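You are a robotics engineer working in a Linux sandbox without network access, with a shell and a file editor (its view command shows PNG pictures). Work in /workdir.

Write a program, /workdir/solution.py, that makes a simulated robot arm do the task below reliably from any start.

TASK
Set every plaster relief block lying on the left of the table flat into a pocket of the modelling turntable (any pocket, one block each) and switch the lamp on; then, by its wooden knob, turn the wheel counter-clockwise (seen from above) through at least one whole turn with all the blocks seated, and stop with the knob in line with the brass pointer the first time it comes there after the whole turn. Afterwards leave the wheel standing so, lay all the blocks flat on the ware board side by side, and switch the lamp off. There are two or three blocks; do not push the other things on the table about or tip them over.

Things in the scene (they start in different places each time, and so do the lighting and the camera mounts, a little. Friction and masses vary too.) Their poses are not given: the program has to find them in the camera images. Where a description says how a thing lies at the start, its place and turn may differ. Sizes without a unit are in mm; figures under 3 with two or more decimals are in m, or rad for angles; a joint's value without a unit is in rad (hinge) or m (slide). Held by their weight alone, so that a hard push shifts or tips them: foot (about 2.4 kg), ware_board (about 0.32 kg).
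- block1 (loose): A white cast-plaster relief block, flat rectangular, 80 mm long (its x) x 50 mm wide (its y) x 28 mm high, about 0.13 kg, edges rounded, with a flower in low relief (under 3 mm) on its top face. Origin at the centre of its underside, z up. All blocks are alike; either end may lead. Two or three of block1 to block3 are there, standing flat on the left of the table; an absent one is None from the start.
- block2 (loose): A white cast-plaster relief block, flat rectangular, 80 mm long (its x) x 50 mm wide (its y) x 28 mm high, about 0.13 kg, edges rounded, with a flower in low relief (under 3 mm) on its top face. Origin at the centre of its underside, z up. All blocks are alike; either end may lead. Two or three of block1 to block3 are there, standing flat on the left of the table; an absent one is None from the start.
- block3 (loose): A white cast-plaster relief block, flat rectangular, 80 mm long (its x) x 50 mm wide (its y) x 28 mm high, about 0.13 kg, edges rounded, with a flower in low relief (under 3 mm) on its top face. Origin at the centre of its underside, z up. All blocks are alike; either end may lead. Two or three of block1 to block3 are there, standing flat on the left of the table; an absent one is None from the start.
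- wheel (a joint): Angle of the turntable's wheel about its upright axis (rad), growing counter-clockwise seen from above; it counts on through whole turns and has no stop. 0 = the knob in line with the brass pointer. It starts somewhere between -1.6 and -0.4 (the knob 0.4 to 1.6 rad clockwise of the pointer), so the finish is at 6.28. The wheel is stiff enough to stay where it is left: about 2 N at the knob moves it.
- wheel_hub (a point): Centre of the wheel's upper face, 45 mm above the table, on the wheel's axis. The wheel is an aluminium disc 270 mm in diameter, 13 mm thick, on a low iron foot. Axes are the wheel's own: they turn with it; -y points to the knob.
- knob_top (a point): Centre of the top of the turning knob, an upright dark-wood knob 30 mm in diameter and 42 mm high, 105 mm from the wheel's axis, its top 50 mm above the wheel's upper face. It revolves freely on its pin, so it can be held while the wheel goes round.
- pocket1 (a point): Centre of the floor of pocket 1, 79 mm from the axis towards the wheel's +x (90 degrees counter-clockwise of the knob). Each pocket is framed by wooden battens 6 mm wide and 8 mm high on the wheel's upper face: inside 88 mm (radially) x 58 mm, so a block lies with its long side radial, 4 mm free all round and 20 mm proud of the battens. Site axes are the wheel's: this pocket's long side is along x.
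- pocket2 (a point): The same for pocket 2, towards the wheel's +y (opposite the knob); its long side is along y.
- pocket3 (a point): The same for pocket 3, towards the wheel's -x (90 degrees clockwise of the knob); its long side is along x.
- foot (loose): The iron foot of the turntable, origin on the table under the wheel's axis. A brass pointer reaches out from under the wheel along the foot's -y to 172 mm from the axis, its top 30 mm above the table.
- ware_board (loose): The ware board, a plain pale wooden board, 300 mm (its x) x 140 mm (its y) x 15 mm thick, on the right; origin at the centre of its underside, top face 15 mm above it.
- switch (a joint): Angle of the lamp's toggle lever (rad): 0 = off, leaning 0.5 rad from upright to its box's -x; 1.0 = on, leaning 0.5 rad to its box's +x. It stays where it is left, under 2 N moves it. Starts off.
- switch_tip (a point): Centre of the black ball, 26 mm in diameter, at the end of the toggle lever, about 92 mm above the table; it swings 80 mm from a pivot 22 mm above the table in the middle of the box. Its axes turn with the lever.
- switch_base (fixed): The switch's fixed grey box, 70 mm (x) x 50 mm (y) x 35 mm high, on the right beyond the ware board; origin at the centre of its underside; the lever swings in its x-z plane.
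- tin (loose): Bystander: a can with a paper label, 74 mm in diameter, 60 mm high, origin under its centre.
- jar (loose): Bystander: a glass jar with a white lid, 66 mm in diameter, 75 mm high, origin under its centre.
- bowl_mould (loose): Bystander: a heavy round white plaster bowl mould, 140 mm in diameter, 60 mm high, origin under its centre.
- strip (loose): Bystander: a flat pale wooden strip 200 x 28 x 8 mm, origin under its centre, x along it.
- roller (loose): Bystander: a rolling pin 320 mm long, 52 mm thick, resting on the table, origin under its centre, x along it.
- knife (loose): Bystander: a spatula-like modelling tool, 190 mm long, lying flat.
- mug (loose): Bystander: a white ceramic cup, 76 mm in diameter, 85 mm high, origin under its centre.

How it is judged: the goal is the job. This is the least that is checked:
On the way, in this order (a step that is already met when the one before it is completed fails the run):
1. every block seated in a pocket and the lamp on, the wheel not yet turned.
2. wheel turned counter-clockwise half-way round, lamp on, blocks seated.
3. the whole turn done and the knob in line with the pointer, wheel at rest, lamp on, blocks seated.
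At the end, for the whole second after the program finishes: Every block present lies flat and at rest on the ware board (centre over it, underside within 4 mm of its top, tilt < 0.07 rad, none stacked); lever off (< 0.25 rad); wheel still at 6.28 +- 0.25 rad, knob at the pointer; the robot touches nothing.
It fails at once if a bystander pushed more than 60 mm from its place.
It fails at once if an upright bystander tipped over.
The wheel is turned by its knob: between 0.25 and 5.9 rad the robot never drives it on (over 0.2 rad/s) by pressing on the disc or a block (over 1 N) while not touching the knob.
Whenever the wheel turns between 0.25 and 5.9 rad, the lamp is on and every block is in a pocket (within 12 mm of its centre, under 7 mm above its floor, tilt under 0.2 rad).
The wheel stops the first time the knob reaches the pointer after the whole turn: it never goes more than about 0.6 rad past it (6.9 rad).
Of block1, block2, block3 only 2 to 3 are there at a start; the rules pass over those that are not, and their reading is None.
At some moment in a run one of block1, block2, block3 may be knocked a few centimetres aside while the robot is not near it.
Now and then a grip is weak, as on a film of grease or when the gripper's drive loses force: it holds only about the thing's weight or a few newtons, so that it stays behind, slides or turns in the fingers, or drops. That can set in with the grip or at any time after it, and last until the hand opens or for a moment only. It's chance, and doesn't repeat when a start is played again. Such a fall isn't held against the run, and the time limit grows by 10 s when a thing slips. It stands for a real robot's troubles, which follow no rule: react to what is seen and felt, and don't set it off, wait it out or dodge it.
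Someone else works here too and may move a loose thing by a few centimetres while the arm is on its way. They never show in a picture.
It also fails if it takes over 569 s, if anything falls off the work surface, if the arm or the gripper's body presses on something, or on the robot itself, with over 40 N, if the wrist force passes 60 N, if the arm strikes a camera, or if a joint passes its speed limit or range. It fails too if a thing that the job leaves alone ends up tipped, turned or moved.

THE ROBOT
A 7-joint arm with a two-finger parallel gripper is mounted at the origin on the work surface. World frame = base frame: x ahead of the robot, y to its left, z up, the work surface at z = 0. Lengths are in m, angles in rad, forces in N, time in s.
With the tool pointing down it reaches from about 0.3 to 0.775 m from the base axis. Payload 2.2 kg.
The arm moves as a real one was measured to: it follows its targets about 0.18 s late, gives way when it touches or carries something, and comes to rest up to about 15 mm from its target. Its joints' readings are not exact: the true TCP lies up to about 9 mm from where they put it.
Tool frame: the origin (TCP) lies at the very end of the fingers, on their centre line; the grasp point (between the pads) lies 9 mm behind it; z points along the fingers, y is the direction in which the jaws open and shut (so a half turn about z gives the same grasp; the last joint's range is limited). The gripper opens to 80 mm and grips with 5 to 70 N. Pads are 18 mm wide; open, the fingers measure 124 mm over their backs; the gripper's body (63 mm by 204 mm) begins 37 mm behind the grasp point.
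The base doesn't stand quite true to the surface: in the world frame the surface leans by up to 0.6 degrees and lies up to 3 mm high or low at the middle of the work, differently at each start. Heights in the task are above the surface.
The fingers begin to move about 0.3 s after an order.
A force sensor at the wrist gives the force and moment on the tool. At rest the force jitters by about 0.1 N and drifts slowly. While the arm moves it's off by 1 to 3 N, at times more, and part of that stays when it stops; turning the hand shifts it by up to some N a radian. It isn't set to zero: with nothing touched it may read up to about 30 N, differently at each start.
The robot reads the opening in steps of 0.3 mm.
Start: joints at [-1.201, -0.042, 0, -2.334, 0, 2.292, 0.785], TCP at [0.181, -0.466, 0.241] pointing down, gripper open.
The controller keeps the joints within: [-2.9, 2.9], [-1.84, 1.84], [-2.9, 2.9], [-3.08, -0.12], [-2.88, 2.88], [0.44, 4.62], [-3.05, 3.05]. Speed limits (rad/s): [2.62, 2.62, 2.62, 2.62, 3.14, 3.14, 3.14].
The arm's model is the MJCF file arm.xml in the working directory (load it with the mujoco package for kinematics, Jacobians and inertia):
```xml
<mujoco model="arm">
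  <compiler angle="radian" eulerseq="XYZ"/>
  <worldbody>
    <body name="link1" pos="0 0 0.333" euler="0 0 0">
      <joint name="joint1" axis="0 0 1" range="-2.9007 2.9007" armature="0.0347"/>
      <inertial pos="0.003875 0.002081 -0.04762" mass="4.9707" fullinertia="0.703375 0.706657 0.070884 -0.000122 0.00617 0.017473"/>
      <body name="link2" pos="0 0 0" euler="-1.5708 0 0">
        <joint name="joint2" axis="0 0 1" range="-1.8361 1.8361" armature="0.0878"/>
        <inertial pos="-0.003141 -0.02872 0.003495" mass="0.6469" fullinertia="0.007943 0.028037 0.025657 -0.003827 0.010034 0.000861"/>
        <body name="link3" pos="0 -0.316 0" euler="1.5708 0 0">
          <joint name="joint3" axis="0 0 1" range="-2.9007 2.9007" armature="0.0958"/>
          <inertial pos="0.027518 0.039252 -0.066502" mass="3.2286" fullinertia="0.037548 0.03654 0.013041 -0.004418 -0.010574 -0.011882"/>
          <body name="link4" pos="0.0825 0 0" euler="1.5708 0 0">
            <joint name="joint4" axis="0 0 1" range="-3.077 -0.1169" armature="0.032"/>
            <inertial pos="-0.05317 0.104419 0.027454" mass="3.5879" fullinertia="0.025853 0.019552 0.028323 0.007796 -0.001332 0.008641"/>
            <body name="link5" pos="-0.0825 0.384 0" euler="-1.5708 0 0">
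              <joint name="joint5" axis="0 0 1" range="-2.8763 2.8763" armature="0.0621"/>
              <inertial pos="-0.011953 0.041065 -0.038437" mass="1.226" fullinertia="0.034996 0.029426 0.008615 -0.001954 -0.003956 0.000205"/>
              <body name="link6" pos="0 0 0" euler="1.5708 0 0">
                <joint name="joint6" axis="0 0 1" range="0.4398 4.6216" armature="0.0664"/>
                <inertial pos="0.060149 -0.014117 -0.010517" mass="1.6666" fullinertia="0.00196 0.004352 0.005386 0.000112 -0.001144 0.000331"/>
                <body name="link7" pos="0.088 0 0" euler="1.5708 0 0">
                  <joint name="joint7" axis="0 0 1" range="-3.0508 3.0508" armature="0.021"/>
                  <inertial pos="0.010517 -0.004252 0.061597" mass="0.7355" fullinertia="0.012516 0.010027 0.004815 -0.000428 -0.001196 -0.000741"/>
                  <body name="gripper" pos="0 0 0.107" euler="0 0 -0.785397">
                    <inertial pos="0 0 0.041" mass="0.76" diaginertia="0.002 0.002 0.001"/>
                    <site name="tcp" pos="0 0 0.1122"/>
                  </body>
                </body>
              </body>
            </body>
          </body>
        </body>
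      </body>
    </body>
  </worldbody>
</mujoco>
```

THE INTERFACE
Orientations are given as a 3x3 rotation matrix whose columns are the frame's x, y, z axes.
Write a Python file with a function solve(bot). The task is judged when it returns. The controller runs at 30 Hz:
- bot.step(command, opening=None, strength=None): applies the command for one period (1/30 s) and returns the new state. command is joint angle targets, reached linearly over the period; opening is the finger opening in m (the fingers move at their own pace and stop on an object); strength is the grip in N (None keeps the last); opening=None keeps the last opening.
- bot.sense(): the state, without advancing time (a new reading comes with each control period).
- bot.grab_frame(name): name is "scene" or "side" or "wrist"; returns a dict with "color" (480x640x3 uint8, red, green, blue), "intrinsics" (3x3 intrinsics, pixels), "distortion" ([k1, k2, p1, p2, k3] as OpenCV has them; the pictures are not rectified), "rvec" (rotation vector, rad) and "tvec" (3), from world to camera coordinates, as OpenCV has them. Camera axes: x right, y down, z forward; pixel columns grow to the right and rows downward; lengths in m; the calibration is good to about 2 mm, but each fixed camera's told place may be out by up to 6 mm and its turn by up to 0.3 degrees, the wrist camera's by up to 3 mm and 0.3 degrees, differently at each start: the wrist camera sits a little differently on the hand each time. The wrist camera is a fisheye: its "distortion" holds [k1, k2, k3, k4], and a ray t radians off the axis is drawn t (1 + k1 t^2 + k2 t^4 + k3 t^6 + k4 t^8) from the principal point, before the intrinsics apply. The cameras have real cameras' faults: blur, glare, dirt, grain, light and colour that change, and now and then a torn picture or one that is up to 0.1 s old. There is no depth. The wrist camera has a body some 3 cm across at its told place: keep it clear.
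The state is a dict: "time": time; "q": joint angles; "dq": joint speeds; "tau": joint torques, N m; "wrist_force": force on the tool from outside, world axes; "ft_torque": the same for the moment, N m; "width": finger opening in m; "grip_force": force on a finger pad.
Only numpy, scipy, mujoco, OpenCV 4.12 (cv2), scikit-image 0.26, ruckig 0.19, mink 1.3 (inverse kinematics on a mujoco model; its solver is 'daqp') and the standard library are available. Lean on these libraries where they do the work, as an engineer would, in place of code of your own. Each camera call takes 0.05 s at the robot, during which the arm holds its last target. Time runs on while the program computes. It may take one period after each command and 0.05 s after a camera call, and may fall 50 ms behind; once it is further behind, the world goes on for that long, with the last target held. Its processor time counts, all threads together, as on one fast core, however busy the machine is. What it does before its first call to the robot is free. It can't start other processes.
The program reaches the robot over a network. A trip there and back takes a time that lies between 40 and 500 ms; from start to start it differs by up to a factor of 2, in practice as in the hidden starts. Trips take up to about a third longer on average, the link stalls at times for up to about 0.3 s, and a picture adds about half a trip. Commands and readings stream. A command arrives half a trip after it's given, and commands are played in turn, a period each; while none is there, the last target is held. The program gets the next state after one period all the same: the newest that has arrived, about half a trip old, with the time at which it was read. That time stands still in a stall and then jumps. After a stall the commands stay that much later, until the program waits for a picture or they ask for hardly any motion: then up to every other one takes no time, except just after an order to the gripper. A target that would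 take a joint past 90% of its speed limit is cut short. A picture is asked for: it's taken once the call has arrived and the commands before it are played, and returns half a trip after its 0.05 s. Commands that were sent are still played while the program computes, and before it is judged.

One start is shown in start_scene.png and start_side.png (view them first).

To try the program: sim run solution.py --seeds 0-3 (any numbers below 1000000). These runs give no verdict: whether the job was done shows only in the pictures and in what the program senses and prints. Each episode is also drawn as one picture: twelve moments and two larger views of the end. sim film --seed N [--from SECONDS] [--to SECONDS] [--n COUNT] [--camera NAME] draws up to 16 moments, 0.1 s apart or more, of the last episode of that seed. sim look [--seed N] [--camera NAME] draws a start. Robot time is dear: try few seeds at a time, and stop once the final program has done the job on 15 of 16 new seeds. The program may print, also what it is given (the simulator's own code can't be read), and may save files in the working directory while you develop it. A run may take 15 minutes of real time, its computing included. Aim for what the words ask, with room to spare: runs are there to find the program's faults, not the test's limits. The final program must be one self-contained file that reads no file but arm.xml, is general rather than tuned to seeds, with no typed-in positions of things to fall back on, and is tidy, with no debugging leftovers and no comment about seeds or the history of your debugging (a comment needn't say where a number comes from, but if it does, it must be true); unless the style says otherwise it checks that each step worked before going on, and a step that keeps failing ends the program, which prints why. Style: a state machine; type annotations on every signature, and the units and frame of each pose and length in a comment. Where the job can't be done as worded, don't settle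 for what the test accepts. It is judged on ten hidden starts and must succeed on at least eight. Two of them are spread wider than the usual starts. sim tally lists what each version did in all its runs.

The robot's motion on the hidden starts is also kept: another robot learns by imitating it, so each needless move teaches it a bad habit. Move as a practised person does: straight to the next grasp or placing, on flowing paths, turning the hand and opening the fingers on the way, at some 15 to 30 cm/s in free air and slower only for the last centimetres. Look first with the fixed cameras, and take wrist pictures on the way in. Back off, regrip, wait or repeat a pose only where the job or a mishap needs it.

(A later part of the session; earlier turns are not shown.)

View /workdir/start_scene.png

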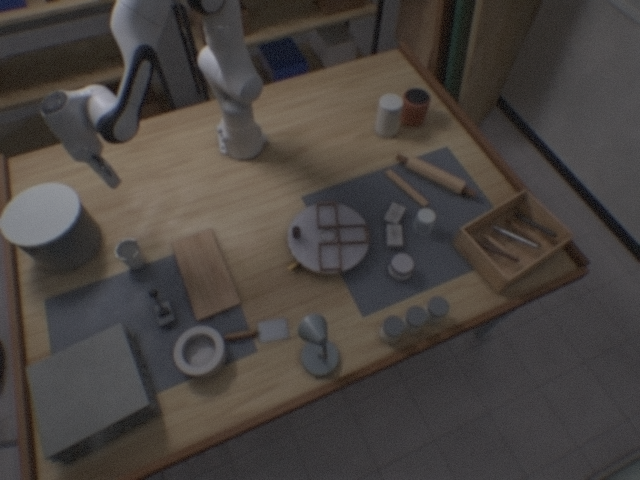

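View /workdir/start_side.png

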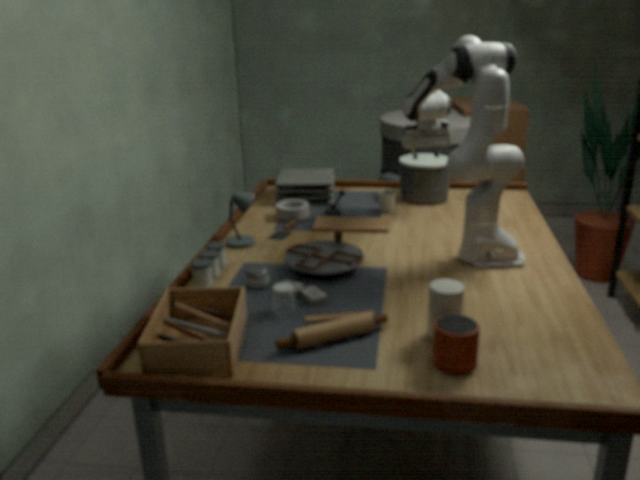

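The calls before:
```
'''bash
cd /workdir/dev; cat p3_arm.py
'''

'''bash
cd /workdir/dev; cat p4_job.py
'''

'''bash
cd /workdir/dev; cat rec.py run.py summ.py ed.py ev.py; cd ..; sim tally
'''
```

```text

# --------------------------------------------------------------------------------------- arm

PERIOD = 1 / 30      # s
FREE_SPEED = 0.27    # m/s
NEAR_SPEED = 0.06    # m/s, for the last centimetres
TURN_LEVER = 0.17    # m of path that one radian of hand rotation counts for
ACCELERATION = 0.7   # m/s^2
JERK = 4.0           # m/s^3

# The servo is a joint spring plus a Cartesian spring at the flange, working against dry friction.
# Stiffness and friction were checked against logged torques; targets are led to cancel their effect.
JOINT_STIFFNESS = np.diag([40.0, 30.0, 50.0, 25.0, 35.0, 25.0, 10.0])  # N m/rad
JOINT_DAMPING = np.diag([4.0, 6.0, 5.0, 5.0, 3.0, 2.0, 1.0])           # N m s/rad
FLANGE_STIFFNESS = np.diag([400.0] * 3 + [15.0] * 3)                   # N/m, N m/rad
FLANGE_DAMPING = np.diag([37.0] * 3 + [2.0] * 3)                       # N s/m, N m s/rad
TORQUE_BIAS = np.array([-0.45, -1.25, -0.3, 1.0, 0.0, 0.05, -0.06])    # N m
FRICTION = np.array([0.7, 1.2, 0.0, 0.95, 0.5, 0.56, 0.51])            # N m


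@dataclass
class Leg:
    """A straight stretch of a path."""
    goal: Hand
    blend: float = 0.0  # m before its end at which the next leg starts
    slow: float = 0.0   # m at its end that are covered slowly


def profile(length: float, speed: float, slow: float = 0.0) -> Array:
    """Distance (m) at each period of a rest-to-rest move at `speed` (m/s), its last `slow` m gently."""
    def stretch(start: tuple[float, float], end: tuple[float, float], limit: float) -> ruckig.Trajectory:
        request, result = ruckig.InputParameter(1), ruckig.Trajectory(1)
        request.current_position, request.current_velocity = [start[0]], [start[1]]
        request.target_position, request.target_velocity = [end[0]], [end[1]]
        request.max_velocity, request.max_acceleration, request.max_jerk = [limit], [ACCELERATION], [JERK]
        ruckig.Ruckig(1).calculate(request, result)
        return result

    if slow and length > slow + 0.012:
        handover = (length - slow, NEAR_SPEED)
        parts = [stretch((0, 0), handover, speed), stretch(handover, (length, 0), NEAR_SPEED)]
    else:
        parts = [stretch((0, 0), (length, 0), NEAR_SPEED if slow else speed)]
    duration, first = sum(part.duration for part in parts), parts[0].duration
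    return np.array([(parts[0].at_time(t) if t <= first else parts[-1].at_time(t - first))[0][0]
                     for t in np.linspace(0, duration, int(duration / PERIOD) + 2)])


def flowing_path(start: Hand, legs: Sequence[Leg]) -> Array:
    """One `Hand` per period along overlapping legs, so that corners are rounded without a stop."""
    path, previous, begin = np.array([start]), start, 0
    for leg in legs:
        change, previous = leg.goal - previous, leg.goal
        length = max(np.linalg.norm(change[:3]), TURN_LEVER * np.abs(change[3:]).max())
        if length < 1e-4:
            continue
        covered = profile(length, FREE_SPEED, leg.slow)
        path = np.pad(path, ((0, max(0, begin + len(covered) - len(path))), (0, 0)), "edge")
        share = np.pad(covered / length, (begin, len(path) - begin - len(covered)), "edge")
        path = path + np.outer(share, change)
        begin += int(np.searchsorted(covered, length - leg.blend - 1e-6))
    return path


class Arm:
    """Streams hand poses to the robot and works its gripper and cameras."""

    def __init__(self, bot: Any) -> None:
        self.model = mujoco.MjModel.from_xml_path("arm.xml")
        self.data = mujoco.MjData(self.model)
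        self.solver = mink.Configuration(self.model)
        self.reach_task = mink.FrameTask("tcp", "site", position_cost=1.0, orientation_cost=0.3)
        self.elbow_task = mink.PostureTask(self.model, cost=np.array([0, 0, 0.1, 0, 0, 0, 0]))
        self.bot = bot
        self.state = bot.sense()
        self.solver.update(self.state["q"])
        self.elbow_task.set_target(self.state["q"])
        tool = self.tool()
        self.hand = np.array([*tool[:3, 3], yaw_of(tool), 0.0])  # where the TCP is meant to be
        self.joint_speed = np.zeros(7)                           # rad/s, as meant
        self.sliding = -np.clip(TORQUE_BIAS / np.maximum(FRICTION, 1e-6), -1, 1)  # -1..1 per joint
        self.load = np.zeros(3)                                  # N, world: force the tool exerts
        self.order: tuple[float | None, float | None] = (None, None)

    def tool(self) -> Pose:
        """The tool frame according to the newest joint readings."""
        self.data.qpos[:] = self.state["q"]
        mujoco.mj_kinematics(self.model, self.data)
        pose = make_pose(self.data.site("tcp").xpos)
        pose[:3, :3] = self.data.site("tcp").xmat.reshape(3, 3)
        return pose

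    def lead(self, q: Array, speed: Array, acceleration: Array) -> Array:
        """How far (rad) the joint targets must lead `q` for the arm to be at `q`."""
        model, data = self.model, self.data
        data.qpos[:] = q
        mujoco.mj_forward(model, data)
        flange, tip, torque = np.zeros((6, 7)), np.zeros((3, 7)), np.zeros(7)
        mujoco.mj_jacBody(model, data, flange[:3], flange[3:], model.body("gripper").id)
        mujoco.mj_jacSite(model, data, tip, None, model.site("tcp").id)
        mujoco.mj_mulM(model, data, torque, acceleration)
        torque += (JOINT_DAMPING + flange.T @ FLANGE_DAMPING @ flange) @ speed
        torque += TORQUE_BIAS + FRICTION * self.sliding + tip.T @ self.load
        return np.linalg.solve(JOINT_STIFFNESS + flange.T @ FLANGE_STIFFNESS @ flange, torque)

    def send(self, hand: Hand) -> None:
        """Spend one period going to `hand`."""
        before = self.solver.q
        self.reach_task.set_target(mink.SE3.from_matrix(tool_pose(hand)))
        for _ in range(2):
            step = mink.solve_ik(self.solver, [self.reach_task, self.elbow_task], 1.0, "daqp", 1e-5)
            self.solver.integrate_inplace(step, 1.0)
        q = self.solver.q
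        speed = (q - before) / PERIOD
        acceleration = np.clip((speed - self.joint_speed) / PERIOD, -4.0, 4.0)
        self.sliding = np.clip(self.sliding + np.clip((q - before) / 0.0004, -0.5, 0.5), -1, 1)
        self.hand, self.joint_speed = np.array(hand), speed
        self.state = self.bot.step(q + self.lead(q, speed, acceleration), *self.order)
        self.order = (None, None)

    def follow(self, path: Array, alarm: Callable[[], bool] | None = None,
               each: Callable[[int], None] | None = None) -> bool:
        """Run along a path, calling `each` with the index; if `alarm` goes off, brake and return False."""
        index, pace, stopped = 0.0, 1.0, False
        while index < len(path) - 1 and pace > 0.01:
            stopped = stopped or (alarm is not None and alarm())
            pace -= 0.1 * stopped
            if each is not None:
                each(int(index))
            index = min(index + pace, len(path) - 1)
            low = min(int(index), len(path) - 2)
            self.send(path[low] + (index - low) * (path[low + 1] - path[low]))
        return not stopped

    def move(self, legs: Sequence[Leg], alarm: Callable[[], bool] | None = None,
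             opening: float | None = None) -> bool:
        """Flow through the legs; False if `alarm` stopped the move.

        The fingers go to `opening` (m) on the way, once they have risen clear of where they were.
        """
        path = flowing_path(self.hand, legs)
        clear = int(np.argmax(path[:, 2] > path[0, 2] + 0.02))

        def on_the_way(index: int) -> None:
            if opening is not None and index == clear:
                self.fingers(opening)

        return self.follow(path, alarm, on_the_way)

    def hold(self, seconds: float, until: Callable[[], bool] | None = None) -> bool:
        """Stand still for `seconds`, or just until the condition holds (then True)."""
        for _ in range(round(seconds / PERIOD)):
            self.send(self.hand)
            if until is not None and until():
                return True
        return False

    def at_rest(self) -> bool:
        """Whether the newest readings show the arm standing near where it is meant to be."""
        return bool(np.abs(self.state["dq"]).max() < 0.02
                    and np.linalg.norm(self.tool()[:3, 3] - self.hand[:3]) < 0.02)

    def fingers(self, opening: float, strength: float | None = None) -> None:
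        """Order an opening (m) and a grip (N); the order goes out with the next period."""
        self.order = (opening, strength)

    def grip(self, strength: float, width: float) -> bool:
        """Close with `strength` (N); True once the pads press on something `width` m wide."""
        def closed() -> bool:
            widths.append(self.state["width"])
            still = len(widths) > 3 and abs(widths[-4] - widths[-1]) < 0.0005
            return widths[-1] < width - 0.008 or (still and self.holds(width, 0.003) and
                                                  self.state["grip_force"] > 1.0)

        widths: list[float] = []
        self.fingers(0.0, strength)
        self.hold(2.5, closed)
        return self.holds(width, 0.004)

    def holds(self, width: float, slack: float = 0.006) -> bool:
        """Whether the opening is that of a thing `width` m wide, within `slack` (m)."""
        return abs(self.state["width"] - width) < slack

    def release(self, opening: float) -> None:
        """Open to `opening` (m) and give the fingers time to come away."""
        self.fingers(opening)
        self.hold(0.3)
        self.load = np.zeros(3)
        self.hold(0.1)

    def picture(self, camera: str, count: int = 1) -> View:
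        """The mean of `count` pictures from a fixed camera."""
        frames = [self.bot.grab_frame(camera) for _ in range(count)]
        self.state = self.bot.sense()
        return View({**frames[0], "color": np.mean([f["color"] for f in frames], axis=0)}, 1.0)

    def look(self, holding: bool = False) -> View:
        """A wrist picture with the gripper's own parts hidden, short of the edges of a held thing."""
        self.hold(0.17)
        view = View(self.bot.grab_frame("wrist"), 0.8)
        self.state = self.bot.sense()
        tool, pad = self.tool(), self.state["width"] / 2
        inner = pad + (0.006 if holding else -0.004)
        parts = [((0.0, 0.019), (y, y + 0.03), (-0.06, -0.046)) for y in np.arange(-0.12, 0.1, 0.03)]
        for side in (-1, 1):
            parts += [((-0.011, 0.011), (side * inner, side * (pad + 0.018)), (-0.02, 0.0)),
                      ((-0.011, 0.012), (side * (pad + 0.012), side * (pad + 0.03)), (-0.06, -0.022))]
        for part in parts:
            view.hide(apply(tool, np.array(list(itertools.product(*part)))))
        return view


# ---------------------------------------------------------------------------------- planning

GRASP_HEIGHT = 0.015  # m from a block's underside up to the TCP
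BLOCK_GRIP = 35.0     # N
ROOM = 0.009          # m wanted between the hand and anything it should not touch
ARM_REACH = 0.775     # m from the base axis; what stands beyond it is not mapped


@dataclass
class Grasp:
    hand: Hand
    opening: float  # m
    room: float     # m between the hand and the nearest other thing
    cost: float


def room_around(hand: Hand, opening: float, obstacles: Array) -> float:
    """Least distance (m) from the fingers, body or camera to points on things' tops (m, world)."""
    x, y, z = apply(np.linalg.inv(tool_pose(hand)), obstacles).T
    pad = opening / 2
    # Centre x, centre y, half x, half y and height above the TCP of each part's underside.
    parts = [(0, 0, 0.009, pad + 0.015, 0.0), (0, 0, 0.010, pad + 0.022, 0.022),
             (0, 0, 0.0315, 0.102, 0.046), (0.0705, -0.012, 0.018, 0.018, 0.075)]
    outside = np.array([[np.abs(x - cx) - hx, np.abs(y - cy) - hy, height + z]
                        for cx, cy, hx, hy, height in parts])
    distance = np.linalg.norm(np.maximum(outside, 0), axis=1) + np.minimum(outside.max(axis=1), 0)
    return float(distance.min(initial=1.0))


def yaw_choices(position: Array, yaw: float, period: float = np.pi) -> list[float]:
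    """The yaws (rad) a multiple of `period` from `yaw` that the last joint allows at `position` (m)."""
    bearing = np.arctan2(position[1], position[0])
    options = wrap(yaw, period) + period * np.arange(-2, 3)
    return [float(y) for y in options if abs(np.pi / 4 + bearing - y) < 2.85]


def overreach(hand: Hand) -> float:
    """How far (m) the gripper's body or its camera sticks out beyond the mapped part of the table."""
    corners = [(x, y, -0.046) for x in (-0.032, 0.032) for y in (-0.102, 0.102)] + [(0.09, -0.012, -0.09)]
    radius = np.linalg.norm(apply(tool_pose(hand), np.array(corners))[:, :2], axis=1).max()
    return max(0.0, float(radius) - ARM_REACH)


def plan_grasp(block: Pose, obstacles: Array, yaw_cost: Callable[[float], float]) -> Grasp:
    """The plainest grasp across a block's width that leaves the hand room.

    In a tight spot the hand slides along the block, stands off to one side, grips higher or leans.
    """
    obstacles = obstacles[np.linalg.norm(obstacles[:, :2] - block[:2, 3], axis=1) < 0.17]
    options = []
    for yaw in yaw_choices(block[:3, 3], yaw_of(block)):
        turning = yaw_cost(yaw)
        for slide, (aside, opening), higher, roll in itertools.product(
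                (0.0, 0.008, -0.008, 0.016, -0.016, 0.023, -0.023),
                ((0.0, 0.068), (0.0, 0.060), (0.003, 0.062), (-0.003, 0.062), (0.010, 0.079), (-0.010, 0.079)),
                (0.0, 0.003), (0.0, 0.1, -0.1, 0.2, -0.2)):
            gap = (opening - BLOCK[1]) / 2 - abs(aside)
            oddness = (35 * abs(slide) + 40 * abs(aside) + 60 * (0.009 - gap) + 80 * higher + 7 * abs(roll))
            options.append((turning + oddness, yaw, slide, aside, opening, higher, roll))
    best = None
    for cost, yaw, slide, aside, opening, higher, roll in sorted(options):
        if best is not None and cost >= best.cost:
            break
        centre = apply(block, np.array([slide, aside, GRASP_HEIGHT + higher]))
        hand = np.array([*centre, yaw, roll])
        room = room_around(hand, opening, obstacles)
        cost += 350 * max(0.0, ROOM - room) + 60 * overreach(hand)
        if best is None or cost < best.cost:
            best = Grasp(hand, opening, room, cost)
    return best


def raised(hand: Hand, z: float) -> Hand:
    """The same hand pose at height `z` (m, world)."""
    return np.array([hand[0], hand[1], z, hand[3], hand[4]])


def backed_off(hand: Hand, distance: float) -> Hand:
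    """The hand pose `distance` m back along its fingers."""
    return np.array([*apply(tool_pose(hand), np.array([0.0, 0.0, -distance])), hand[3], hand[4]])


def route(start: Hand, goal: Hand, obstacles: Array, hanging: float) -> list[Leg]:
    """Legs from `start` to `goal`, no higher than the things on the way need.

    `hanging` is how far (m) a held thing reaches below the TCP.
    """
    stops = [start, goal]
    middle = (start + goal) / 2
    inward = 0.34 / np.linalg.norm(middle[:2])
    if inward > 1 and np.linalg.norm((goal - start)[:2]) > 0.3:  # swing round the robot's own base
        middle[:2] *= inward
        stops.insert(1, middle)
    track = np.vstack([np.linspace(a, b, 20) for a, b in itertools.pairwise(stops)])
    distance = np.linalg.norm(track[:, None, :2] - obstacles[:, :2], axis=2)
    needed = np.where(distance < 0.07, obstacles[:, 2] + hanging + 0.022,
                      np.where(distance < 0.125, obstacles[:, 2] - 0.025, 0.0)).max(axis=1, initial=0.0)
    if np.linalg.norm((goal - start)[:2]) < 0.01 and abs(goal[3] - start[3]) < 0.1:
        return [Leg(goal)]
    floor = 0.095
    while np.any(np.linspace(max(start[2], floor), max(goal[2], floor), len(track)) < needed):
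        floor += 0.005
    heights = np.linspace(max(start[2], floor), max(goal[2], floor), len(stops))
    rise = heights[0] - start[2]
    legs = [Leg(backed_off(start, rise), min(0.04, 0.6 * rise))]
    legs += [Leg(raised(stop, z), 0.055) for stop, z in zip(stops[1:], heights[1:])]
    legs[-1].blend = 0.035
    return legs + [Leg(goal)]
```

```text

# ----------------------------------------------------------------------------- state machine

class State(Enum):
    SURVEY = auto()  # find everything with the fixed cameras
    PICK = auto()    # take the next block
    SEAT = auto()    # set the held block into a pocket
    SWITCH = auto()  # throw the lamp's lever
    TURN = auto()    # turn the wheel by its knob until the knob is at the pointer
    LAY = auto()     # lay the held block on the ware board
    SEARCH = auto()  # find a block that is not where it was
    REVIEW = auto()  # last look at the finished job
    DONE = auto()


class Place(Enum):
    LOOSE = auto()
    HAND = auto()
    POCKET = auto()
    BOARD = auto()


class StepFailed(Exception):
    """A step did not work; the message says why and `retry` is the state that tries again."""

    def __init__(self, reason: str, retry: State | None = None) -> None:
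        super().__init__(reason)
        self.retry = retry


class NotSeen(StepFailed):
    """A wrist picture did not show what it should; the next one is taken from elsewhere."""


@dataclass(eq=False)
class Block:
    pose: Pose                  # centre of the underside, world
    place: Place = Place.LOOSE
    pocket: int | None = None
    confirmed: bool = False     # seen by the wrist camera
    urgent: bool = False        # dropped or out of place: to be dealt with before the others


@dataclass
class Job:
    """What is known about the table, and one method per state."""
    arm: Arm
    wheel: Pose = field(default_factory=lambda: np.eye(4))   # hub, world
    board: Pose = field(default_factory=lambda: np.eye(4))   # centre of the underside, world
    switches: list[Pose] = field(default_factory=list)       # box underside, world; likeliest first
    uprights: dict[tuple[float, float], Pose] = field(default_factory=dict)  # by (radius, height)
    blocks: list[Block] = field(default_factory=list)
    current: Block | None = None
    in_hand: Pose = field(default_factory=lambda: np.eye(4))  # the held block, tool frame
    askew: float = 0.0            # rad that block leaned towards one pad when it was taken
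    aligned: bool = False         # the survey has been shifted into the wrist camera's frame
    lamp_on: bool = False
    lean: float | None = None     # rad: the lever from upright, once the wrist camera has seen it
    pointer: float | None = None  # rad: the wheel's world yaw with the knob at the pointer
    angle: float | None = None    # rad: knob past the pointer, counted through whole turns
    turned: bool = False
    unseen: int = 0               # wrist pictures in a row that did not show what they should
    failures: dict[tuple, int] = field(default_factory=dict)

    MAX_FAILURES = 5  # of one step on one block

    def run(self) -> None:
        """Step through the states until the job is done or a step keeps failing."""
        steps = {State.SURVEY: self.survey, State.PICK: self.pick, State.SEAT: self.seat,
                 State.SWITCH: self.switch, State.TURN: self.turn, State.LAY: self.lay,
                 State.SEARCH: self.search, State.REVIEW: self.review}
        state = State.SURVEY
        while state is not State.DONE:
            try:
                state, self.unseen = steps[state]() or self.next_state(), 0
            except StepFailed as failure:
                self.unseen = self.unseen + 1 if isinstance(failure, NotSeen) else 0
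                key = state, self.turned, self.current
                self.failures[key] = self.failures.get(key, 0) + 1
                print(f"{self.arm.state['time']:.1f} s, {state.name}: {failure}")
                if self.failures[key] >= self.MAX_FAILURES:
                    print(f"Giving up: {state.name} keeps failing ({failure}).")
                    return
                state = failure.retry or self.next_state()
        print(f"Job done after {self.arm.state['time']:.1f} s.")

    def next_state(self) -> State:
        """What is left to do, in the task's order."""
        if self.waiting():
            return State.PICK
        self.current = None
        if self.lamp_on == self.turned:
            return State.SWITCH
        return State.REVIEW if self.turned else State.TURN

    # What is where.

    def waiting(self) -> list[Block]:
        """The blocks that still have to be moved, or checked, in this half of the job."""
        goal = Place.BOARD if self.turned else Place.POCKET
        return [b for b in self.blocks if b.place is not goal]

    def obstacles(self, without: Block | None = None) -> Array:
        """Points (m, world) on the tops of the known things."""
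        wheel = np.vstack([circle([0, 0, 0], WHEEL_RADIUS, 0.006), pocket_frames(BATTEN_WIDTH, 0.012),
                           circle([0, -KNOB_ORBIT, KNOB_HEIGHT], KNOB_RADIUS, 0.006)])
        if without is not None and without.place is Place.POCKET:  # its own battens pass under the pads
            wheel = wheel[wheel[:, 2] > BATTEN_HEIGHT]
        lever = np.vstack([circle(ball_centre(lean) + [0, 0, BALL_RADIUS], BALL_RADIUS, 0.01)
                           for lean in (-LEVER_LEAN, 0.0, LEVER_LEAN)])
        things = [(self.wheel, wheel), (self.switches[0], lever)]
        things += [(pose, circle([0, 0, height], radius, 0.006))
                   for (radius, height), pose in self.uprights.items()]
        things += [(b.pose, rectangle(BLOCK, BLOCK[2] + 0.001, 0.006))
                   for b in self.blocks if b is not without and b.place is not Place.HAND]
        return np.vstack([apply(pose, outline[:, :3]) for pose, outline in things])

    def table_z(self) -> float:
        """Height (m, world) of the table as the arm finds it."""
        return float(self.wheel[2, 3] - WHEEL_TOP)

    def pocket_of(self, pose: Pose) -> int | None:
        """The pocket in which a block at `pose` is seated, if any."""
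        for index in range(3):
            inside = np.linalg.inv(pocket_pose(self.wheel, index)) @ pose
            if (np.abs(inside[:3, 3]).max() < 0.006 and abs(wrap(yaw_of(inside), np.pi)) < 0.13
                    and tilt_of(inside) < 0.07):
                return index
        return None

    def on_board(self, pose: Pose) -> bool:
        """Whether a block at `pose` lies flat on the ware board."""
        outline = apply(np.linalg.inv(self.board) @ pose, rectangle(BLOCK, 0.0, 0.01)[:, :3])
        return bool(np.all(np.abs(outline[:, :2]) < BOARD[:2] / 2 + 0.005) and tilt_of(pose) < 0.1
                    and abs(outline[:, 2].mean() - BOARD[2]) < 0.012)

    def update_wheel(self, pose: Pose) -> None:
        """Take a new hub pose; the knob's count and the seated blocks go with it."""
        if self.angle is not None:
            self.angle += wrap(yaw_of(pose) - yaw_of(self.wheel))
        for block in self.blocks:
            if block.place is Place.POCKET:
                block.pose = pose @ np.linalg.inv(self.wheel) @ block.pose
        self.wheel = pose

    def find_wheel(self, view: View, turn: float = 0.3) -> bool:
        """Update the wheel's pose from a wrist picture if it has turned by less than `turn` (rad)."""
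        bare = view.without([apply(b.pose, BLOCK_CORNERS) for b in self.blocks if b.place is Place.POCKET])
        seen = see_wheel(bare, self.wheel, 0.06, turn)
        if seen is not None:
            self.update_wheel(seen)
        return seen is not None

    def find_block(self, view: View, block: Block, reach: float) -> bool:
        """Update a block's pose from a wrist picture if it is within `reach` (m) of where it was."""
        others = [b for b in self.blocks if b is not block and b.place is not Place.HAND]
        for pose in see_blocks(view, block.pose, reach, 2 if reach < 0.1 else 5):
            if all(apart(pose, b.pose) > min(0.04, apart(pose, block.pose)) for b in others):
                block.pose, block.confirmed = pose, True
                return True
        return False

    # Moves shared by the states.

    def vantage(self, hand: Hand) -> Hand:
        """`hand`, or after pictures that showed too little, a new place near it: out of the glare."""
        if not self.unseen:
            return hand
        return hand + [*(0.035 * heading(hand[3] + np.pi + 2.2 * (self.unseen - 1)) + [0, 0, 0.02]), 0, 0]

    def route_to(self, goal: Hand, hanging: float = 0.0) -> list[Leg]:
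        """Legs from the hand's pose to `goal`, with a held thing reaching `hanging` m below the TCP."""
        return route(self.arm.hand, goal, self.obstacles(), hanging)

    def travel(self, goal: Hand, opening: float) -> None:
        """Take the empty hand to `goal` over whatever is in the way, opening to `opening` (m)."""
        self.arm.move(self.route_to(goal), opening=opening)

    def carry(self, goal: Hand) -> None:
        """Take the held block to `goal`, watching that it does not slip out."""
        arm, block = self.arm, self.current

        def lost() -> bool:
            if arm.holds(BLOCK[1]):
                block.pose = arm.tool() @ self.in_hand
            return not arm.holds(BLOCK[1])

        if not arm.move(self.route_to(goal, GRASP_HEIGHT + 0.003), lost):
            self.dropped()

    def dropped(self) -> None:
        """Note that the current block has left the hand and should lie about below where it did."""
        block = self.current
        z = self.wheel[2, 3] if apart(block.pose, self.wheel) < WHEEL_RADIUS else self.table_z()
        block.pose, block.place = make_pose([*block.pose[:2, 3], z], yaw_of(block.pose)), Place.LOOSE
        block.urgent = True
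        self.arm.load = np.zeros(3)
        raise StepFailed("the block slipped out of the fingers", State.PICK)

    def descend(self, goal: Hand, slow: float, opening: float | None = None) -> bool:
        """Come down to `goal`, slowly for the last `slow` m; False if something pushed back on the way."""
        arm, unloaded = self.arm, self.arm.state["wrist_force"]
        height = arm.hand[2] - goal[2]
        if np.linalg.norm(goal[:2] - arm.hand[:2]) < height:
            legs = [Leg(backed_off(goal, height))]
        else:
            legs = self.route_to(backed_off(goal, 0.05))[:-1]
        legs[-1].blend = float(np.clip(0.5 * (legs[-1].goal[2] - goal[2]) - 0.02, 0.004, 0.07))
        legs.append(Leg(goal, slow=slow))
        return arm.move(legs, lambda: np.linalg.norm(arm.state["wrist_force"] - unloaded) > 12.0, opening)

    def knob_yaw(self, yaw: float) -> float:
        """The hand's yaw (rad) for the knob, coming from `yaw`: its long body across the line to the base."""
        bearing = float(np.arctan2(self.wheel[1, 3], self.wheel[0, 3]))
        farthest = self.wheel[:3, 3] + KNOB_ORBIT * heading(bearing)
        return min((bearing, bearing + np.pi),
                   key=lambda y: self.turning_cost(np.array([*farthest, y, 0.0]), yaw))

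    def turning_cost(self, hand: Hand, yaw: float) -> float:
        """Cost of bringing the hand from `yaw` (rad) to `hand`: the turn, and sticking out too far."""
        return 0.3 * abs(hand[3] - yaw) + 60 * overreach(hand)

    def carry_pose(self, target: Pose, yaw: float) -> tuple[float, Hand]:
        """Cost and hand pose that put a centrally held block at `target`, coming from `yaw` (rad)."""
        obstacles = self.obstacles(self.current)
        obstacles = obstacles[obstacles[:, 2] > target[2, 3] + GRASP_HEIGHT]
        hands = [np.array([*target[:2, 3], target[2, 3] + GRASP_HEIGHT, y, 0.0])
                 for y in yaw_choices(target[:3, 3], yaw_of(target))]
        return min(((self.turning_cost(h, yaw) + 350 * max(0.0, ROOM - room_around(h, 0.062, obstacles)), h)
                    for h in hands), key=lambda option: option[0])

    def free_pocket(self, start: Array, yaw: float) -> tuple[float, Hand, int]:
        """Cost, hand pose and index of the handiest empty pocket, coming from `start` (m) and `yaw` (rad)."""
        taken = {b.pocket for b in self.blocks if b.place is Place.POCKET}
        options = []
        for index in sorted({0, 1, 2} - taken):
            pocket = pocket_pose(self.wheel, index)
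            cost, hand = self.carry_pose(pocket, yaw)
            if any(b.place is Place.LOOSE and b is not self.current and b.pose[2, 3] > pocket[2, 3] - 0.01
                   and apart(b.pose, pocket) < 0.07 for b in self.blocks):
                cost += 100
            options.append((cost + 3 * np.linalg.norm(pocket[:2, 3] - start[:2]), hand, index))
        return min(options, key=lambda option: option[0])

    def free_slot(self) -> Pose:
        """Where the next block goes: across the board, in a row with the others along its length."""
        others = [b.pose for b in self.blocks if b is not self.current]
        taken = np.vstack([apply(np.linalg.inv(self.board) @ pose, rectangle(BLOCK, 0.0, 0.01)[:, :3])
                           for pose in others])
        taken = taken[np.abs(taken[:, 1]) < BLOCK[0] / 2 + 0.01, 0]
        laid = sum(b.place is Place.BOARD for b in self.blocks)
        wanted = 0.08 * (laid - (len(self.blocks) - 1) / 2)
        spots = np.arange(-0.115, 0.116, 0.005)
        gap = np.abs(spots[:, None] - taken).min(axis=1, initial=1.0) - BLOCK[1] / 2
        x = spots[np.argmin(np.abs(spots - wanted) + 30 * np.maximum(0, 0.026 - gap))]
        return self.board @ make_pose([x, 0.0, BOARD[2]], np.pi / 2)

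    def grasp_for(self, block: Block) -> Grasp:
        """The best grasp of a block, counting the hand's turns there and on to where it goes."""
        def yaw_cost(yaw: float) -> float:
            onward = (self.carry_pose(self.free_slot(), yaw) if self.turned
                      else self.free_pocket(block.pose[:3, 3], yaw))
            return 0.3 * abs(yaw - self.arm.hand[3]) + onward[0]

        return plan_grasp(block.pose, self.obstacles(block), yaw_cost)

    def look_while_holding(self) -> View:
        """A wrist picture that also updates the held block's pose in the hand, and then hides it."""
        arm = self.arm
        view = arm.look(holding=True)
        if not arm.holds(BLOCK[1]):
            self.dropped()
        seen = see_held_block(view, arm.tool() @ self.in_hand, 0.02 + 0.4 * abs(self.askew))
        if seen is not None:
            self.in_hand = np.linalg.inv(arm.tool()) @ seen
        self.current.pose = arm.tool() @ self.in_hand
        view.hide(apply(self.current.pose, BLOCK_CORNERS))
        return view

    def set_down(self, target: Pose, opening: float) -> None:
        """Lower the held block onto `target`, feel that it got there, and open to `opening` (m)."""
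        arm, block = self.arm, self.current
        held = tool_pose(np.array([0.0, 0.0, 0.0, arm.hand[3], 0.0])) @ self.in_hand
        goal = np.array([0.0, 0.0, 0.0, arm.hand[3] + wrap(yaw_of(target) - yaw_of(held), np.pi), 0.0])
        held = tool_pose(goal) @ self.in_hand
        lowest = apply(held, rectangle(BLOCK - 0.006, 0.0, 0.01)[:, :3])[:, 2].min()
        goal[:3] = target[:3, 3] - [held[0, 3], held[1, 3], lowest + 0.0015]

        self.descend(goal, 0.016)
        arm.hold(1.2, lambda: arm.at_rest() and arm.tool()[2, 3] < goal[2] + 0.012)
        block.pose = arm.tool() @ self.in_hand
        if not arm.holds(BLOCK[1]):
            self.dropped()
        short = arm.tool()[2, 3] - goal[2]
        if short > 0.007:
            raise StepFailed(f"the block stopped {short * 1000:.0f} mm too high",
                             State.LAY if self.turned else State.SEAT)
        arm.release(opening)
        block.pose, block.urgent = target, False

    # The states.

    def survey(self) -> State | None:
        """Find the wheel, board, switch, jar, tin and blocks with the fixed cameras."""
        scene, side = self.arm.picture("scene", 2), self.arm.picture("side")
        wheel_score, self.wheel = survey_wheel(scene, half_table(0, 0.004))
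        board_score, self.board = survey_board(scene, side)
        if wheel_score < 0.35 or board_score < 0.45:
            raise StepFailed("the wheel or the ware board was not found", State.SURVEY)
        self.switches = survey_switch(scene, side, self.board)
        scene.hide(apply(self.wheel, circle([0, 0, 0], WHEEL_RADIUS - 0.005, 0.01)[:, :3]))
        for size in (JAR, TIN):
            self.uprights[size] = survey_upright(scene, side, size)[1]
            scene.hide(apply(self.uprights[size], circle([0, 0, size[1]], size[0], 0.01)[:, :3]))
        grid = half_table(1, 0.0025)
        found = survey_blocks(scene, grid, 0.0, in_reach(grid) & (grid.points[..., 1] > 0.08))
        if len(found) < 2:
            raise StepFailed("fewer than two blocks were found", State.SURVEY)
        self.blocks = [Block(pose) for pose in found[:3]]
        return None

    def pick(self) -> State | None:
        """Look at the handiest waiting block from above, then grasp it."""
        arm, plans = self.arm, {}
        for self.current in self.waiting():
            plans[self.current] = self.grasp_for(self.current)
        self.current = block = min(plans, key=lambda b: (
            plans[b].cost + 2 * np.linalg.norm(b.pose[:2, 3] - arm.hand[:2])
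            - 100 * b.urgent))
        self.travel(self.vantage(backed_off(plans[block].hand, 0.085)), plans[block].opening)

        view, expected = arm.look(), block.pose
        if block.place is Place.POCKET and not self.wheel_in_place(view):
            return State.TURN
        if not self.find_block(view, block, 0.07):
            raise StepFailed("the block is not where it was", State.SEARCH)
        self.look_around(view, block, expected)
        if self.turned and self.on_board(block.pose):
            block.place = Place.BOARD
            return None
        if not self.turned and self.pocket_of(block.pose) is not None:
            block.place, block.pocket = Place.POCKET, self.pocket_of(block.pose)
            return None
        block.pocket = self.pocket_of(block.pose)
        block.place = Place.LOOSE if block.pocket is None else Place.POCKET

        grasp = self.grasp_for(block)
        if not self.descend(grasp.hand, 0.018, grasp.opening):
            raise StepFailed("the hand met something on its way down")
        if not arm.grip(BLOCK_GRIP, BLOCK[1]):
            arm.release(grasp.opening)
            raise StepFailed("the fingers missed the block")
        flat = make_pose(block.pose[:3, 3], yaw_of(block.pose))
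        held = np.linalg.inv(arm.tool()) @ (flat if tilt_of(block.pose) < 0.07 else block.pose)
        held[:3, :3] = make_pose(np.zeros(3), -wrap(yaw_of(held), np.pi))[:3, :3] @ held[:3, :3]
        held[1, 3] = -0.75 * BLOCK[2] * held[1, 2]  # the pads square and centre the block
        self.in_hand, self.askew, block.place = held, float(held[1, 2]), Place.HAND
        arm.load = np.array([0.0, 0.0, 1.3])
        return State.LAY if self.turned else State.SEAT

    def look_around(self, view: View, block: Block, expected: Pose) -> None:
        """Update the things that stand around the block about to be grasped."""
        if not self.aligned:  # a large offset means that the block was moved, not that the survey is off
            offset = block.pose[:3, 3] - expected[:3, 3]
            shift = make_pose(offset if apart(block.pose, expected) < 0.018 else offset * [0, 0, 1])
            self.wheel = shift @ self.wheel
            self.uprights = {size: shift @ pose for size, pose in self.uprights.items()}
            for other in self.blocks:
                other.pose = other.pose if other.confirmed else shift @ other.pose
            self.aligned = True
        if block.place is Place.POCKET:
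            return
        for size, pose in self.uprights.items():
            if apart(pose, block.pose) < 0.18 and (seen := see_upright(view, pose, size)) is not None:
                self.uprights[size] = seen
        for other in self.blocks:
            if other is not block and other.place is Place.LOOSE and apart(other.pose, block.pose) < 0.13:
                self.find_block(view, other, 0.055)
        if apart(block.pose, self.wheel) < WHEEL_RADIUS + 0.07:
            self.find_wheel(view, 0.15)

    def wheel_in_place(self, view: View) -> bool:
        """Check that the knob stands at the pointer, as long as it may still be turned there."""
        self.find_wheel(view)
        if self.turned and abs(self.angle - 2 * np.pi) > 0.1 and len(self.waiting()) == len(self.blocks):
            print(f"The knob stands {self.angle - 2 * np.pi:+.2f} rad from the pointer.")
            self.turned = False
            return False
        return True

    def seat(self) -> State | None:
        """Carry the block over a pocket, see both in one picture, and lower it in."""
        arm = self.arm
        _, hand, index = self.free_pocket(arm.hand[:3], arm.hand[3])
        held = tool_pose(hand) @ self.in_hand
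        hand[:2] += hand[:2] - held[:2, 3]
        self.carry(self.vantage(raised(hand, hand[2] + 0.05)))
        if not self.find_wheel(self.look_while_holding()):
            raise NotSeen("the pocket was not seen", State.SEAT)
        self.set_down(pocket_pose(self.wheel, index), 0.064)
        self.current.place, self.current.pocket = Place.POCKET, index
        return None

    def switch(self) -> State | None:
        """Straddle the lever's ball, sweep it over to the other stop, and see that it stayed."""
        arm, box = self.arm, self.switches[0]
        end = -LEVER_LEAN if self.lamp_on else LEVER_LEAN
        yaw = min(yaw_choices(box[:3, 3], yaw_of(box) + np.pi / 2),
                  key=lambda y: abs(y - arm.hand[3]) + (0 if self.lamp_on else abs(y - self.knob_yaw(y))))

        def at_ball(lean: float) -> Hand:
            return np.array([*(apply(box, ball_centre(lean)) - [0, 0, 0.007]), yaw, 0.0])

        if self.lean is None:
            self.travel(self.vantage(backed_off(at_ball(-end), 0.07)), 0.044)
            seen = see_switch(arm.look(), box)
            if seen is None:
                if (State.SWITCH, False, None) in self.failures:
                    self.switches.append(self.switches.pop(0))
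                raise NotSeen("the switch was not seen")
            yaw += wrap(yaw_of(seen) - yaw_of(box))
            box, self.switches, self.lean = seen, [seen], -end
        if not self.descend(at_ball(self.lean), 0.012, 0.044):
            raise StepFailed("the hand met something beside the lever")

        travel = max(0.01, abs(end - self.lean) * LEVER_LENGTH)
        shares = profile(travel, 0.1) / travel
        path = np.array([at_ball(self.lean + share * (end - self.lean)) for share in shares])
        slack = 0.022 - BALL_RADIUS + 0.003  # the pad has to come up to the ball, and the arm gives way
        path[:, :3] += np.outer(shares, np.sign(end) * slack * box[:3, 0])
        arm.follow(path)
        arm.move([Leg(backed_off(arm.hand, 0.055))])
        lean = see_lever(arm.look(), box)
        if lean is None and (lean := see_lever(arm.look(), box)) is None:
            raise StepFailed("the lever's ball was not seen")
        self.lean = lean
        if abs(self.lean - end) > 0.15:
            raise StepFailed(f"the lever stopped at a lean of {self.lean:+.2f} rad")
        self.lamp_on, self.lean = not self.lamp_on, end
        return None

    def turn(self) -> State | None:
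        """Check the loaded wheel from above, take the knob and lead it round to the pointer."""
        arm = self.arm
        yaw = self.knob_yaw(arm.hand[3])
        pointer_side = heading(yaw_of(self.wheel) - np.pi / 2 + 1.0 if self.pointer is None
                               else self.pointer - np.pi / 2)
        over = self.wheel[:3, 3] + 0.045 * pointer_side + 0.02 * heading(yaw) + [0, 0, 0.2]
        self.travel(self.vantage(np.array([*over, yaw, 0.0])), 0.068)
        view = arm.look()
        if not (self.find_wheel(view) or self.find_wheel(view, 1.2)):
            raise NotSeen("the wheel was not seen")
        for block in self.blocks:
            block.pose = pocket_pose(self.wheel, block.pocket)
            if not self.find_block(view, block, 0.055) or self.pocket_of(block.pose) is None:
                block.place, block.urgent = Place.LOOSE, True
        if self.waiting():
            raise StepFailed("a block is not seated in its pocket")
        if self.angle is None:
            score, self.pointer = see_pointer(view, self.wheel, yaw_of(self.wheel) + np.arange(0.2, 1.8, 0.01))
            if score < 0.4:
                raise NotSeen("the pointer was not seen")
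            self.angle = yaw_of(self.wheel) - self.pointer

        def at_knob(angle: float) -> Hand:
            wheel = make_pose(self.wheel[:3, 3], self.pointer + angle)
            return np.array([*(knob_top(wheel) - [0, 0, 0.017]), yaw, 0.0])

        def angle_at(position: Array) -> float:
            radial = position[:2] - self.wheel[:2, 3]
            return float(np.arctan2(radial[1], radial[0]) + np.pi / 2)

        def lost() -> bool:
            if arm.holds(2 * KNOB_RADIUS, 0.004):
                self.update_wheel(make_pose(self.wheel[:3, 3], angle_at(arm.tool()[:3, 3])))
            return not arm.holds(2 * KNOB_RADIUS, 0.004)

        if not self.descend(at_knob(self.angle), 0.016, 0.052):
            raise StepFailed("the hand met something at the knob")
        kept = arm.grip(25.0, 2 * KNOB_RADIUS)
        if kept:
            left = 2 * np.pi - self.angle
            path = [at_knob(self.angle + np.sign(left) * arc / KNOB_ORBIT)
                    for arc in profile(abs(left) * KNOB_ORBIT, 0.13)]

            def push(index: int) -> None:
                arm.load = 2.0 * np.sign(left) * heading(angle_at(path[index]))

            kept = arm.follow(np.array(path), lost, push)
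            arm.load = np.zeros(3)
            arm.hold(1.2, lambda: lost() or arm.at_rest())
            kept = kept and not lost()
        arm.release(0.068)
        if not kept:
            raise StepFailed("the knob slipped out of the fingers")
        self.turned = True
        return None

    def lay(self) -> State | None:
        """Carry the block over the ware board, look where there is room, and lay it there."""
        arm = self.arm
        hand = self.carry_pose(self.free_slot(), arm.hand[3])[1]
        self.carry(self.vantage(raised(hand, hand[2] + 0.1)))
        view = self.look_while_holding()
        laid = [b for b in self.blocks if b.place is Place.BOARD]
        if not laid:
            self.board[2, 3] = (self.table_z() + self.switches[0][2, 3]) / 2
        seen = see_board(view.without([apply(b.pose, BLOCK_CORNERS) for b in laid]), self.board)
        if seen is None:
            raise NotSeen("the ware board was not seen", State.LAY)
        for other in laid:
            other.pose = seen @ np.linalg.inv(self.board) @ other.pose
            if apart(other.pose, self.current.pose) < 0.12:
                self.find_block(view, other, 0.055)
        self.board = seen
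        self.set_down(self.free_slot(), 0.062)
        self.current.place = Place.BOARD
        return None

    def search(self) -> State | None:
        """Find the current block again: from higher up with the wrist camera, then with the scene camera."""
        arm, block = self.arm, self.current
        block.place, last = Place.LOOSE, block.pose
        yaw = min(yaw_choices(last[:3, 3], arm.hand[3]), key=lambda y: abs(y - arm.hand[3]))
        self.travel(self.vantage(np.array([*last[:2, 3], self.table_z() + 0.2, yaw, 0.0])), 0.079)
        view = arm.look()
        for z in (self.table_z() + BOARD[2] / 2, self.wheel[2, 3] + BATTEN_HEIGHT / 2):
            block.pose = make_pose([*last[:2, 3], z])
            if self.find_block(view, block, 0.15):
                return State.PICK
        block.pose = last
        if not block.confirmed and len(self.blocks) > 2:
            self.blocks.remove(block)
            return None
        raise NotSeen("the block was not found", State.SEARCH)

    def review(self) -> State | None:
        """See with the scene camera that the blocks still lie where they were laid."""
        grid = Grid(self.board[:2, 3], np.array([0.22, 0.16]), 0.0025)
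        found = survey_blocks(self.arm.picture("scene"), grid, BOARD[2], in_reach(grid))
        for block in self.blocks:
            if not any(apart(block.pose, pose) < 0.025 for pose in found):
                block.place = Place.LOOSE
        return None if self.waiting() else State.DONE


def solve(bot: Any) -> None:
    """Do the job on the robot `bot`."""
    Job(Arm(bot)).run()
```

```text
import sys,os,time,pickle,traceback,numpy as np
sys.path.insert(0,'/workdir')
import solution as S
np.set_printoptions(precision=4,suppress=True)
class Rec:
    def __init__(s,bot): s.b=bot; s.log=[]; s.f=[]; s.ev=[]; s.arm=None; s.t=0
    def sense(s):
        st=s.b.sense(); s.t=st['time']
        if s.f and 's' not in s.f[-1]: s.f[-1]['s']=st
        return st
    def step(s,q,o=None,g=None):
        st=s.b.step(q,o,g); s.t=st['time']; s.log.append((q.copy(),s.arm.hand.copy(),st,s.arm.solver.q.copy(),o)); return st
    def grab_frame(s,n):
        f=s.b.grab_frame(n); s.f.append(dict(f,name=n,k=len(s.log),tag=s.tag,fits=[],calls=[])); return f
def solve(bot):
    r=Rec(bot); r.tag=''
    def note(x): r.ev.append('%6.1f k%4d f%2d %s'%(r.t,len(r.log),len(r.f)-1,x))
    of=S.fit
    def nf(view,sil,*a,**k):
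        x=of(view,sil,*a,**k); r.f[-1]['fits'].append((sil.__name__,x.pose,x.support)); note('    fit %s sup %.2f vis %.2f %s yaw %.3f tilt %.3f'%(sil.__name__[:6],x.support,x.visible,x.pose[:3,3],S.yaw_of(x.pose),S.tilt_of(x.pose))); return x
    S.fit=nf
    def wrapf(n,show):
        o=getattr(S,n)
        def g(*a,**k):
            x=o(*a,**k); r.f[-1]['calls'].append((n,a[1:],a[0].clear.copy() if n!='trace' else None))
            if show: note('    %s %s'%(n,show(x)))
            return x
        setattr(S,n,g)
    ot=S.trace
    def tr(v,o,p):
        x=ot(v,o,p)
        if o[0,2]>-0.014 or len(o)>90: r.ev[-1]+=' tr %.2f'%x
        return x
    S.trace=tr
    wrapf('see_pointer',str); wrapf('see_lever',str); wrapf('see_upright',lambda x:None if x is None else x[:3,3]); wrapf('survey_blocks',lambda x:[p[:2,3] for p in x])
    for n in ('see_blocks','see_wheel','see_board','see_switch','see_held_block'): wrapf(n,None)
    def wrapm(n):
        o=getattr(S.Job,n)
        def g(self,*a,**k):
            if n=='descend': note('  descend %s'%a[0])
            elif n=='set_down': note('  set_down inhand %s tilt %.3f'%(self.in_hand[:3,3],np.pi-S.tilt_of(self.in_hand)))
            else: r.tag=n; note(n.upper())
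            x=o(self,*a,**k)
            if n=='set_down': note('  rest err %s'%(1e3*(self.arm.tool()[:3,3]-self.arm.hand[:3])).round(1))
            if n in('turn','pick') and self.angle is not None: note('  angle %.3f'%self.angle)
            return x
        setattr(S.Job,n,g)
    for n in 'survey pick seat switch turn lay search review descend set_down'.split(): wrapm(n)
    og=S.Arm.grip
    def grip(self,*a):
        x=og(self,*a); note('  grip %s w %.4f f %.1f err %s'%(x,self.state['width'],self.state['grip_force'],(1e3*(self.tool()[:3,3]-self.hand[:3])).round(1))); return x
    S.Arm.grip=grip
    S.print=lambda x:(print(x),note('!! '+x))
    arm=S.Arm(r); r.arm=arm; job=S.Job(arm)
    try: job.run()
    except Exception: traceback.print_exc(file=sys.stdout)
    finally:
        try: r.tag='end'; r.grab_frame('scene'); r.grab_frame('side')
        except BaseException: pass
        fn='data/tmp_%d.pkl'%time.time_ns(); print('SAVED',fn); pickle.dump({'log':r.log,'f':r.f,'ev':r.ev},open(fn,'wb'))
import sys,subprocess,re,os
prog,seeds,pre=sys.argv[1:4]
o=subprocess.run(['sim','run',prog,'--seeds',seeds]+sys.argv[4:],capture_output=True,text=True,cwd='/workdir')
s=None
for l in (o.stdout+o.stderr).splitlines():
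    m=re.match(r'seed (\d+)',l)
    if m: s=m.group(1)
    m=re.search(r'SAVED (\S+)',l)
    if m and os.path.exists('/workdir/'+m.group(1)): os.rename('/workdir/'+m.group(1),'/workdir/data/%s%s.pkl'%(pre,s))
    print(l)
from common import *
import sys,re; sys.path.insert(0,'/workdir'); import solution as S
ims=[]
for s in sys.argv[1:]:
    L=pickle.load(open('/workdir/data/r%s.pkl'%s,'rb')); ev=L['ev']
    g=lambda p:[m.group(1) for e in ev for m in [re.search(p,e)] if m]
    print(s,'rest z',[x.split()[-1] for x in g(r'rest err \[(.*?)\s*\]')],'ptr',g(r'pointer \((....)'),'ang',g(r'angle (.*)')[1:2],g(r'angle (.*)')[-1:],'roll',[x.split()[-1] for x in g(r'descend \[(.*?)\s*\]') if float(x.split()[-1])],'lever',g(r'see_lever (.{1,5})'))
    f=L['f'][-2]; im=ortho(f,0.04,0.2,0.85,-0.62,0.58,0.002).astype(float); im=np.ascontiguousarray(np.clip(im*100/im.mean(),0,255).astype(np.uint8)); cv2.putText(im,s,(5,25),0,0.9,(255,0,0),2)
    w=[f for f in L['f'] if f['name']=='wrist']; t=[f for f in w if f['tag']=='turn'][-1:] or w[-1:]
    ims.append(np.hstack([im]+[cv2.resize(x['color'],(433,im.shape[0])) for x in (t[0],w[-1])]))
for k in range(0,len(ims),4): save('/workdir/pics/s%d.png'%(k//4),np.vstack(ims[k:k+4]))
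class F:
    def __init__(s,fn): s.fn=fn; s.s=open('/workdir/dev/'+fn).read()
    def rep(s,a,b):
        assert a in s.s,a
        s.s=s.s.replace(a,b); return s
    def cut(s,a,b,new=''):
        i=s.s.index(a); j=s.s.index(b,i) if b else len(s.s); s.s=s.s[:i]+new+s.s[j:]; return s
    def __enter__(s): return s
    def __exit__(s,t,*a):
        if t is None: open('/workdir/dev/'+s.fn,'w').write(s.s)
import pickle,sys
sys.path.insert(0,"/workdir")
L=pickle.load(open('/workdir/data/r%s.pkl'%sys.argv[1],'rb')); a,b=(float(x) for x in sys.argv[2:4]) if len(sys.argv)>3 else (0,1e9)
last=None;n=0
for e in L['ev']:
    key=e[:16]; n=n+1 if key==last and ' fit block' in e else 0; last=key
    if a<=float(e[:6])<=b and (n<2 if ' fit block' in e else True): print(e)
version 1, dev/probe0.py: 4 runs, on seeds 0-3; peak wrist force 0 N, highest fall 0 mm, largest shift of a thing to be left alone 0 mm
version 2, dev/probe0.py: 24 runs, on seeds 4-27; peak wrist force 0 N, highest fall 0 mm, largest shift of a thing to be left alone 0 mm
version 3, dev/probe1.py: 2 runs, on seeds 7,13; peak wrist force 28 N, highest fall 0 mm, largest shift of a thing to be left alone 0 mm
version 4, dev/rec.py: 1 runs, on seeds 13; peak wrist force 8 N, highest fall 0 mm, largest shift of a thing to be left alone 0 mm
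version 5, dev/rec.py: 10 runs, on seeds 5,7,9,13-14,17,20,26; peak wrist force 40 N, highest fall 32 mm, largest shift of a thing to be left alone 0 mm
The program as it stands hasn't run.
```

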